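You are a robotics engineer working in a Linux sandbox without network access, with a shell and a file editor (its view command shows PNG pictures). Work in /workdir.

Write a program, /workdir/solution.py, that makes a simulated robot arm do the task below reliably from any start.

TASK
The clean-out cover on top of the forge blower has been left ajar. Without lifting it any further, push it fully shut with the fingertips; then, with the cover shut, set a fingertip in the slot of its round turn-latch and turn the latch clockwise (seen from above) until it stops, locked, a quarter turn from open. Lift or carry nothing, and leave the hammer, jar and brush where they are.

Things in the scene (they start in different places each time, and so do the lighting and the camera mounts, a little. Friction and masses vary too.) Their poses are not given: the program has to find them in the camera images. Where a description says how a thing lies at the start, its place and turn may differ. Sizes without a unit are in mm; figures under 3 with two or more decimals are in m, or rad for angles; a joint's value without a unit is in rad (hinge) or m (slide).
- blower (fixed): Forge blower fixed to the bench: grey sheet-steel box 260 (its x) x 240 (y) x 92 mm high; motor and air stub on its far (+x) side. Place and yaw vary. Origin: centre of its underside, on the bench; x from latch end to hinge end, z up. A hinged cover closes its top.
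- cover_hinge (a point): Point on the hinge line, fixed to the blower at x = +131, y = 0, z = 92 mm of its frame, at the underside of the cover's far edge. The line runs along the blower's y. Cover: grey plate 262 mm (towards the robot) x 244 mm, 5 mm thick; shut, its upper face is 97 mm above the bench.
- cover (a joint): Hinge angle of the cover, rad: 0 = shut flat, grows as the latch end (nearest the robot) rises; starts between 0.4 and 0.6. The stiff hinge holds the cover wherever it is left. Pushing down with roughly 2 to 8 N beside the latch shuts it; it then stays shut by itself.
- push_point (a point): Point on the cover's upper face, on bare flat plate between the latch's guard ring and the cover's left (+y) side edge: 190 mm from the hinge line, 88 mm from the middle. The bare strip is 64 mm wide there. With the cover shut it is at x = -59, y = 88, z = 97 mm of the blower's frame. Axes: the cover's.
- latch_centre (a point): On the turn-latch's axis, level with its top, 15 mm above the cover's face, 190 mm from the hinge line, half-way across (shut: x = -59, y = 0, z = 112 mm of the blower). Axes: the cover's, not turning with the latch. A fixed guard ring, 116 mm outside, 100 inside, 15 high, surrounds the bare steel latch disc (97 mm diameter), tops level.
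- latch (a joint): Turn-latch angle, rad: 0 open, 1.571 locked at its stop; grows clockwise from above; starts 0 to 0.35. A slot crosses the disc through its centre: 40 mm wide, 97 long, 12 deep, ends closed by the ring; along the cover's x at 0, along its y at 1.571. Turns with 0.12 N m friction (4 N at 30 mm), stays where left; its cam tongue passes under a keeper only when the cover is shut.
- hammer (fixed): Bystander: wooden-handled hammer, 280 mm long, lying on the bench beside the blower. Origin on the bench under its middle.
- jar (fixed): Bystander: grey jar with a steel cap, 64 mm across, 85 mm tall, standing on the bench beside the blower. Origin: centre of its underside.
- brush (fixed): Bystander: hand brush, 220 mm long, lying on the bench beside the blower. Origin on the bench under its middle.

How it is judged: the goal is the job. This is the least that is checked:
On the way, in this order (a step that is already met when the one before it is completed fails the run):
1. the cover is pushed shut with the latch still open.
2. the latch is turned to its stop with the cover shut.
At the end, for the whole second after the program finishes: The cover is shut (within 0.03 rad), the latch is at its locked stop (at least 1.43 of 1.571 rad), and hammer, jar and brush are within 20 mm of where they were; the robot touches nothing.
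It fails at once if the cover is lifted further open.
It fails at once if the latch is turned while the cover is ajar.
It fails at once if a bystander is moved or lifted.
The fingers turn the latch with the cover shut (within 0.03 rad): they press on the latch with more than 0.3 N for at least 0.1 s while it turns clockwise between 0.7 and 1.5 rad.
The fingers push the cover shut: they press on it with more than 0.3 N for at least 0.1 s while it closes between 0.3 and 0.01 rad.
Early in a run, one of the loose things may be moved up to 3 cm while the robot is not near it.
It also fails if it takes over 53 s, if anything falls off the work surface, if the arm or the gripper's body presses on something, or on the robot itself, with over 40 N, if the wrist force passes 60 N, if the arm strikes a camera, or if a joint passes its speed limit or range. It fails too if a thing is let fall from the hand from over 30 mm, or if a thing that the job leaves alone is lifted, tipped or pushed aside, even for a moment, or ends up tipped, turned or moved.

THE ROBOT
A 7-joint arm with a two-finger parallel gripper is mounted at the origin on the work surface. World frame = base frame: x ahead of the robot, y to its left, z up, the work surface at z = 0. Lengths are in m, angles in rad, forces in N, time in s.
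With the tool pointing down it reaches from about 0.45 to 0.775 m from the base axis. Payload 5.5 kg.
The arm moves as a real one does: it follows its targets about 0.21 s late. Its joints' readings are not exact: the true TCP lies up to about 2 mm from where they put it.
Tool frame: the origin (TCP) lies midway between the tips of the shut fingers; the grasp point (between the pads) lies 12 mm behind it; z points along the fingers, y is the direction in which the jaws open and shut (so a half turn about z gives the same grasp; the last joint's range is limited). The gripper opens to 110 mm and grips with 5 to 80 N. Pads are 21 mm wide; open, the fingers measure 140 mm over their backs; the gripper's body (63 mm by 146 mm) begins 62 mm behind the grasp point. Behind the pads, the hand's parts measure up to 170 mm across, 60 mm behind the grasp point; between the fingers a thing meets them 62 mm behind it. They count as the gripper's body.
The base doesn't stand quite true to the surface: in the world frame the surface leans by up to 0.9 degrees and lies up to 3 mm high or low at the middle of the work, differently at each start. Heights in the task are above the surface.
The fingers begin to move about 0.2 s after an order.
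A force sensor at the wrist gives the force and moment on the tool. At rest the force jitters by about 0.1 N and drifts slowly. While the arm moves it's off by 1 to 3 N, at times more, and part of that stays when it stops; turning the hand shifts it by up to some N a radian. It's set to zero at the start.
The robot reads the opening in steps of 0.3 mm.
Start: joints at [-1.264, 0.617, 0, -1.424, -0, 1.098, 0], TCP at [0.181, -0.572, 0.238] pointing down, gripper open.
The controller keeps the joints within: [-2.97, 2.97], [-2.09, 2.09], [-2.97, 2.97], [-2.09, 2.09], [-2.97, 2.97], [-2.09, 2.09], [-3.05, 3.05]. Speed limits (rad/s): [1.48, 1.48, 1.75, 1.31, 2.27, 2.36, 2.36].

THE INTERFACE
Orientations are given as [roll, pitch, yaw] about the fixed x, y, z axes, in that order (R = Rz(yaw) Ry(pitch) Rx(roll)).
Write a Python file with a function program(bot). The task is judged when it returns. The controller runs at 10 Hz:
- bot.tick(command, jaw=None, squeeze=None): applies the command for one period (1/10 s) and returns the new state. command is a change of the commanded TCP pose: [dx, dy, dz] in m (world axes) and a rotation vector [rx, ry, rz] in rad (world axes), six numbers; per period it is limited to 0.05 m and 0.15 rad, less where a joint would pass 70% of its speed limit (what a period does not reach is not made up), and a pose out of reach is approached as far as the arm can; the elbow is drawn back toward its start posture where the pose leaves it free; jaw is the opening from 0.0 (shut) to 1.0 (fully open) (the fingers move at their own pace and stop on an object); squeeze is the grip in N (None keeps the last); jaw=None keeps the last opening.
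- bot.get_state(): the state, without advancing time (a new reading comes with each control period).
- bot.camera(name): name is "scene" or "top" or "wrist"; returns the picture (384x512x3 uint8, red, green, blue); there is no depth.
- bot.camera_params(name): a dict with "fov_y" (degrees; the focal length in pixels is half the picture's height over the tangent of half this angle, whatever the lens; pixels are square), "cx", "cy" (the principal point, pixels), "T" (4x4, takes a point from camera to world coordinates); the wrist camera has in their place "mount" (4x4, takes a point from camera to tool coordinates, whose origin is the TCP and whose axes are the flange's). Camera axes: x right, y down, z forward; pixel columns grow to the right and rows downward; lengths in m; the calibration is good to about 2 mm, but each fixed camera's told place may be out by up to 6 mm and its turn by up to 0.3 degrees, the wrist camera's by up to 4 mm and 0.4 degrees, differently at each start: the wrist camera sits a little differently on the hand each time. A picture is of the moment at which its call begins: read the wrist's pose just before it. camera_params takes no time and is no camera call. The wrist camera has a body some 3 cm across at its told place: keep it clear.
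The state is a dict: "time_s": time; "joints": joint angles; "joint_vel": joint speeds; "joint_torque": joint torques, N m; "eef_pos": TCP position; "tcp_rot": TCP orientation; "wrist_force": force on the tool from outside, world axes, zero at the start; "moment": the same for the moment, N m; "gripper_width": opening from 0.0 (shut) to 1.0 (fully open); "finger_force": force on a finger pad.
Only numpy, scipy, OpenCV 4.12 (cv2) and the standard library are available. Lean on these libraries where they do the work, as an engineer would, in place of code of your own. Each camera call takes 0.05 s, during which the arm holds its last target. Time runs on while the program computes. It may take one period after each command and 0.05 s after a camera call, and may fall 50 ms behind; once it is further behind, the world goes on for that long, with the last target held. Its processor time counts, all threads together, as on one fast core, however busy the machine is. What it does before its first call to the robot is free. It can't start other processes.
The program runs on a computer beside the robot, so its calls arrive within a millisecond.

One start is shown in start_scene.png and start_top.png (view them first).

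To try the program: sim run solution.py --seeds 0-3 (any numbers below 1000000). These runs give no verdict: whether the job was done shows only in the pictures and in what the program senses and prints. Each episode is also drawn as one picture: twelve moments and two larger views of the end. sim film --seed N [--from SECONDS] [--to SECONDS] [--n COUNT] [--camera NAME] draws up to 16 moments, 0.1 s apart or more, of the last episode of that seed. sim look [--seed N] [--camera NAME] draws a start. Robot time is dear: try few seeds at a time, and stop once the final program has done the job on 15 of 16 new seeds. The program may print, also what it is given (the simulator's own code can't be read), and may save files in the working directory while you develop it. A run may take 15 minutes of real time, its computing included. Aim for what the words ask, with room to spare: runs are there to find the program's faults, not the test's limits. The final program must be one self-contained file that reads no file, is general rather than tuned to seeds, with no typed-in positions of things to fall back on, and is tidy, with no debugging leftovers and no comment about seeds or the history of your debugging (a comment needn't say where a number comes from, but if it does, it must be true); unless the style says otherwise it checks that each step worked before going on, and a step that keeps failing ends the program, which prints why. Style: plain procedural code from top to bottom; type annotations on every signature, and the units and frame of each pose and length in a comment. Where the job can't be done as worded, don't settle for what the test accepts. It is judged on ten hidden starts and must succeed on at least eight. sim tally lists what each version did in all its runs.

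```bash
cd /workdir; ls -la; sim --help; nproc; python3 -V
```

View /workdir/start_scene.png

View /workdir/start_top.png

```text
total 508
drwxr-xr-x  3 agent agent   4096 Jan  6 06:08 .
drwxr-xr-x 23 root  root    4096 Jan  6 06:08 ..
drwxr-xr-x  2 agent agent   4096 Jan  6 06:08 pics
-rw-r--r--  1 agent agent 257435 Jan  1  1970 start_scene.png
-rw-r--r--  1 agent agent 249351 Jan  1  1970 start_top.png
usage: sim [-h] {run,look,film,tally} ...

positional arguments:
  {run,look,film,tally}

options:
  -h, --help            show this help message and exit
4
Python 3.13.15
```

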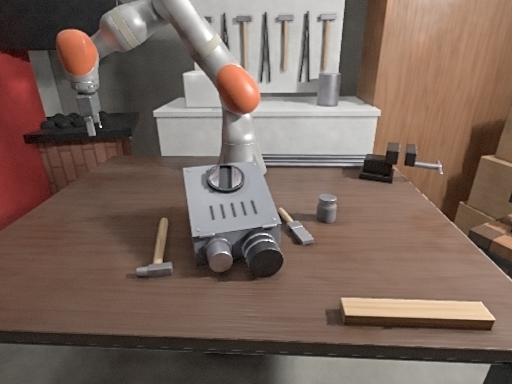

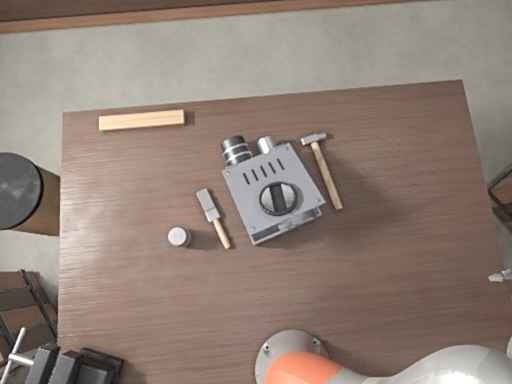

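```bash
cd /workdir; sim run --help; sim look --help; sim film --help; sim tally; ls pics
cat > probe.py <<'E'
import numpy as np, cv2, pickle
def program(bot):
    s=bot.get_state(); print(s)
    for n in ("scene","top","wrist"):
        print(n,bot.camera_params(n))
E
for s in 1 2 3 4 5 6; do sim look --seed $s --camera top; done; sim look --seed 1 --camera wrist
```

```text
usage: sim run [-h] [--seeds SEEDS] [--film] program

positional arguments:
  program

options:
  -h, --help     show this help message and exit
  --seeds SEEDS
  --film
usage: sim look [-h] [--seed SEED] [--camera CAMERA]

options:
  -h, --help       show this help message and exit
  --seed SEED
  --camera CAMERA
usage: sim film [-h] [--seed SEED] [--from START] [--to STOP] [--n N]
                [--camera CAMERA]

options:
  -h, --help       show this help message and exit
  --seed SEED
  --from START
  --to STOP
  --n N
  --camera CAMERA
no runs yet
picture: /workdir/pics/look_1.png
picture: /workdir/pics/look_2.png
picture: /workdir/pics/look_3.png
picture: /workdir/pics/look_4.png
picture: /workdir/pics/look_5.png
picture: /workdir/pics/look_6.png
picture: /workdir/pics/look_7.png
```

```bash
cd /workdir; python3 -c "
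import cv2,numpy as np
I=[cv2.imread(f'pics/look_{i}.png') for i in range(1,8)]
print([i.shape for i in I])
cv2.imwrite('m.png',np.vstack([np.hstack(I[:3]),np.hstack(I[3:6])]))"; sim run probe.py --seeds 1
```

View /workdir/m.png

View /workdir/pics/look_7.png

```text
[(384, 512, 3), (384, 512, 3), (384, 512, 3), (384, 512, 3), (384, 512, 3), (384, 512, 3), (384, 512, 3)]
seed 1: ran (1.3 s)
  peaks (forces smoothed over 0.04 s; joint_speed as a share of its limit): {'wrist_N': 0.03, 'joint_speed': 0.0}
  printed:
    {'time_s': 0.0, 'joints': array([-1.26399978e+00,  6.17300882e-01,  2.89468555e-07, -1.42440066e+00,
            4.27187486e-07,  1.09830091e+00, -6.56423135e-07]), 'joint_vel': array([-0.00161987, -0.0001427 ,  0.00214649,  0.00142243,  0.0007363 ,
            0.00038844,  0.00118698]), 'joint_torque': array([ 7.43903666e-01, -6.01431466e+01, -1.14953075e-01,  2.47421204e+01,
           -6.09538333e-01, -2.29776361e-03,  4.32930589e-03]), 'eef_pos': array([ 0.18121168, -0.57200754,  0.23750948]), 'tcp_rot': array([3.14159211e+00, 1.59020022e-03, 1.87759357e+00]), 'wrist_force': array([0., 0., 0.]), 'moment': array([ 0.00310155, -0.00709621,  0.00209949]), 'finger_force': 0.0, 'gripper_width': 0.9993122171945701}
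    scene {'fov_y': 62.83662636016119, 'cx': 251.0458486861899, 'cy': 189.27278523307712, 'T': array([[-0.04121215,  0.41977221, -0.90669336,  1.38955118],
           [ 0.99911495,  0.02495998, -0.03385728,  0.11880537],
           [ 0.0084187 , -0.90728623, -0.42042934,  0.51175844],
           [ 0.        ,  0.        ,  0.        ,  1.        ]])}
    top {'fov_y': 54.83654353961845, 'cx': 257.77672478172553, 'cy': 187.8346806610999, 'T': array([[-3.84223326e-02, -9.74080251e-01,  2.22915654e-01,
             3.10849583e-01],
           [-9.99224050e-01,  3.93863418e-02, -1.21395875e-04,
             7.90302809e-02],
           [-8.66158283e-03, -2.22747347e-01, -9.74837728e-01,
             1.27829787e+00],
           [ 0.00000000e+00,  0.00000000e+00,  0.00000000e+00,
             1.00000000e+00]])}
    wrist {'fov_y': 58.567553633002554, 'cx': 253.11083810559813, 'cy': 189.91028471617506, 'mount': array([[ 1.16469511e-05,  9.58213670e-01,  2.86053425e-01,
            -7.32561861e-02],
           [-9.99999996e-01, -1.35861265e-05,  8.62264213e-05,
            -1.33798213e-02],
           [ 8.65096937e-05, -2.86053425e-01,  9.58213667e-01,
            -1.36444077e-01],
           [ 0.00000000e+00,  0.00000000e+00,  0.00000000e+00,
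             1.00000000e+00]])}
1 run
```

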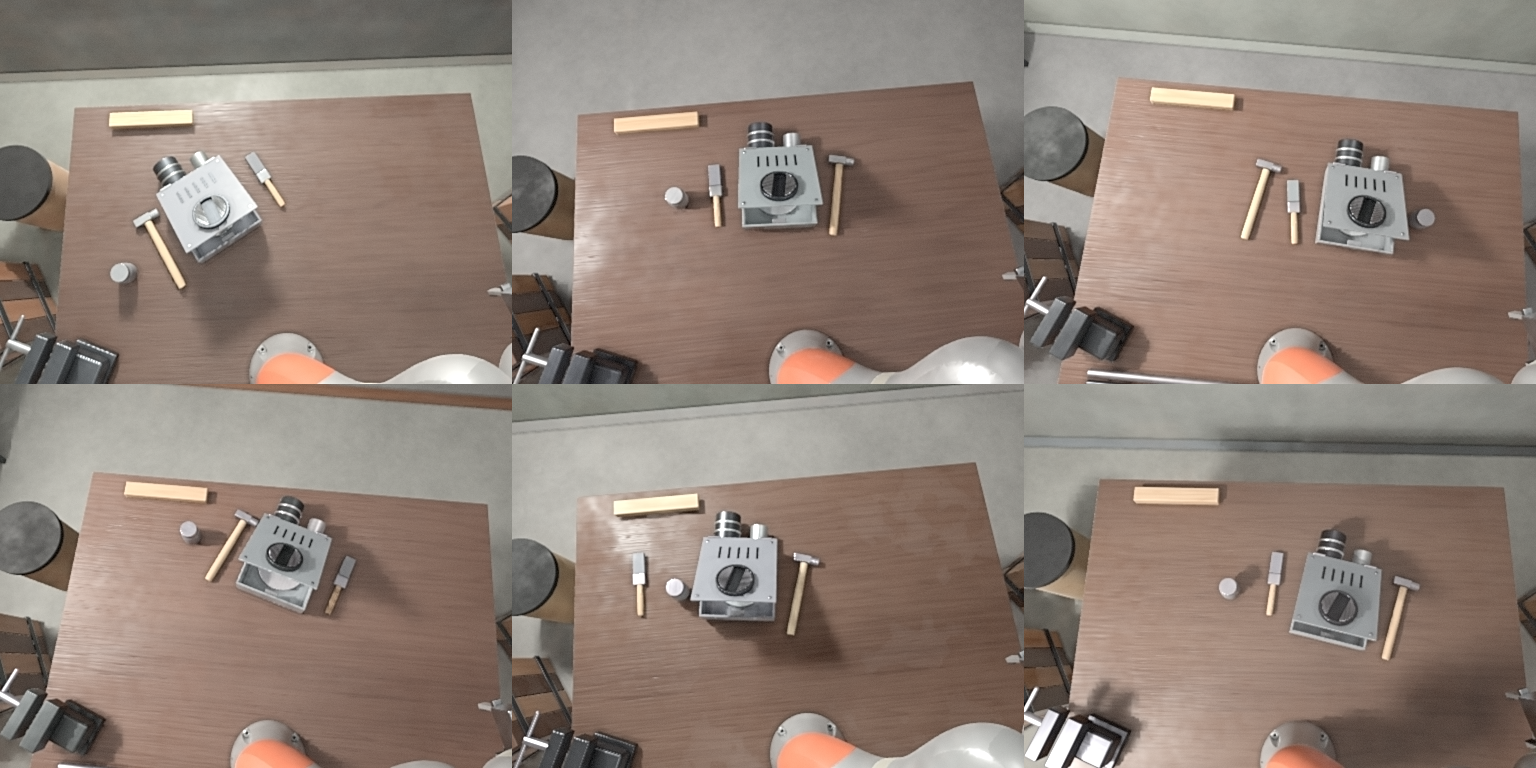

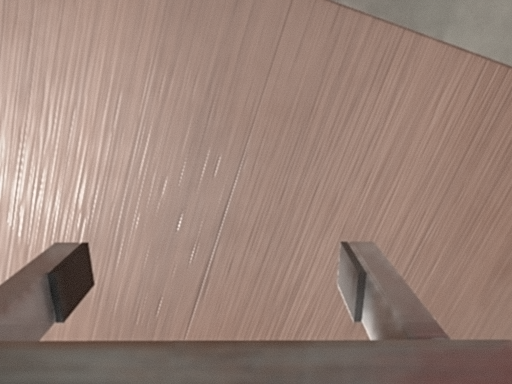

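```bash
cd /workdir; mkdir -p d; cat > probe.py <<'E'
import numpy as np, cv2, pickle, os
def program(bot):
    d={n:(bot.camera(n),bot.camera_params(n)) for n in ("scene","top")}
    k=int(d['top'][1]['cx']*1000)
    pickle.dump(d,open(f'/workdir/d/s_{k}.pkl','wb')); print(k)
E
sim run probe.py --seeds 0-11 | grep -v peaks; ls d
python3 -c "
import cv2,numpy as np,pickle,glob
F=sorted(glob.glob('d/s_*.pkl'))
for n in ('top','scene'):
  I=[pickle.load(open(f,'rb'))[n][0][:,:,::-1] for f in F]
  cv2.imwrite(n+'.png',np.vstack([np.hstack(I[i:i+4]) for i in (0,4,8)]))"
```

View /workdir/top.png

View /workdir/scene.png

```text
seed 0: ran (1.4 s)
  printed:
    257776
seed 1: ran (1.4 s)
  printed:
    257776
seed 2: ran (1.4 s)
  printed:
    257776
seed 3: ran (1.4 s)
  printed:
    257776
seed 4: ran (1.4 s)
  printed:
    257776
seed 5: ran (1.4 s)
  printed:
    257776
seed 6: ran (1.4 s)
  printed:
    257776
seed 7: ran (1.4 s)
  printed:
    257776
seed 8: ran (1.4 s)
  printed:
    257776
seed 9: ran (1.4 s)
  printed:
    257776
seed 10: ran (1.4 s)
  printed:
    257776
seed 11: ran (1.4 s)
  printed:
    257776
12 run
s_257776.pkl
Traceback (most recent call last):
  File "<string>", line 6, in <module>
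    cv2.imwrite(n+'.png',np.vstack([np.hstack(I[i:i+4]) for i in (0,4,8)]))
                                    ~~~~~~~~~^^^^^^^^^^
ValueError: need at least one array to concatenate
```

```text
The path /workdir/top.png does not exist. Please provide a valid path.
```

```text
The path /workdir/scene.png does not exist. Please provide a valid path.
```

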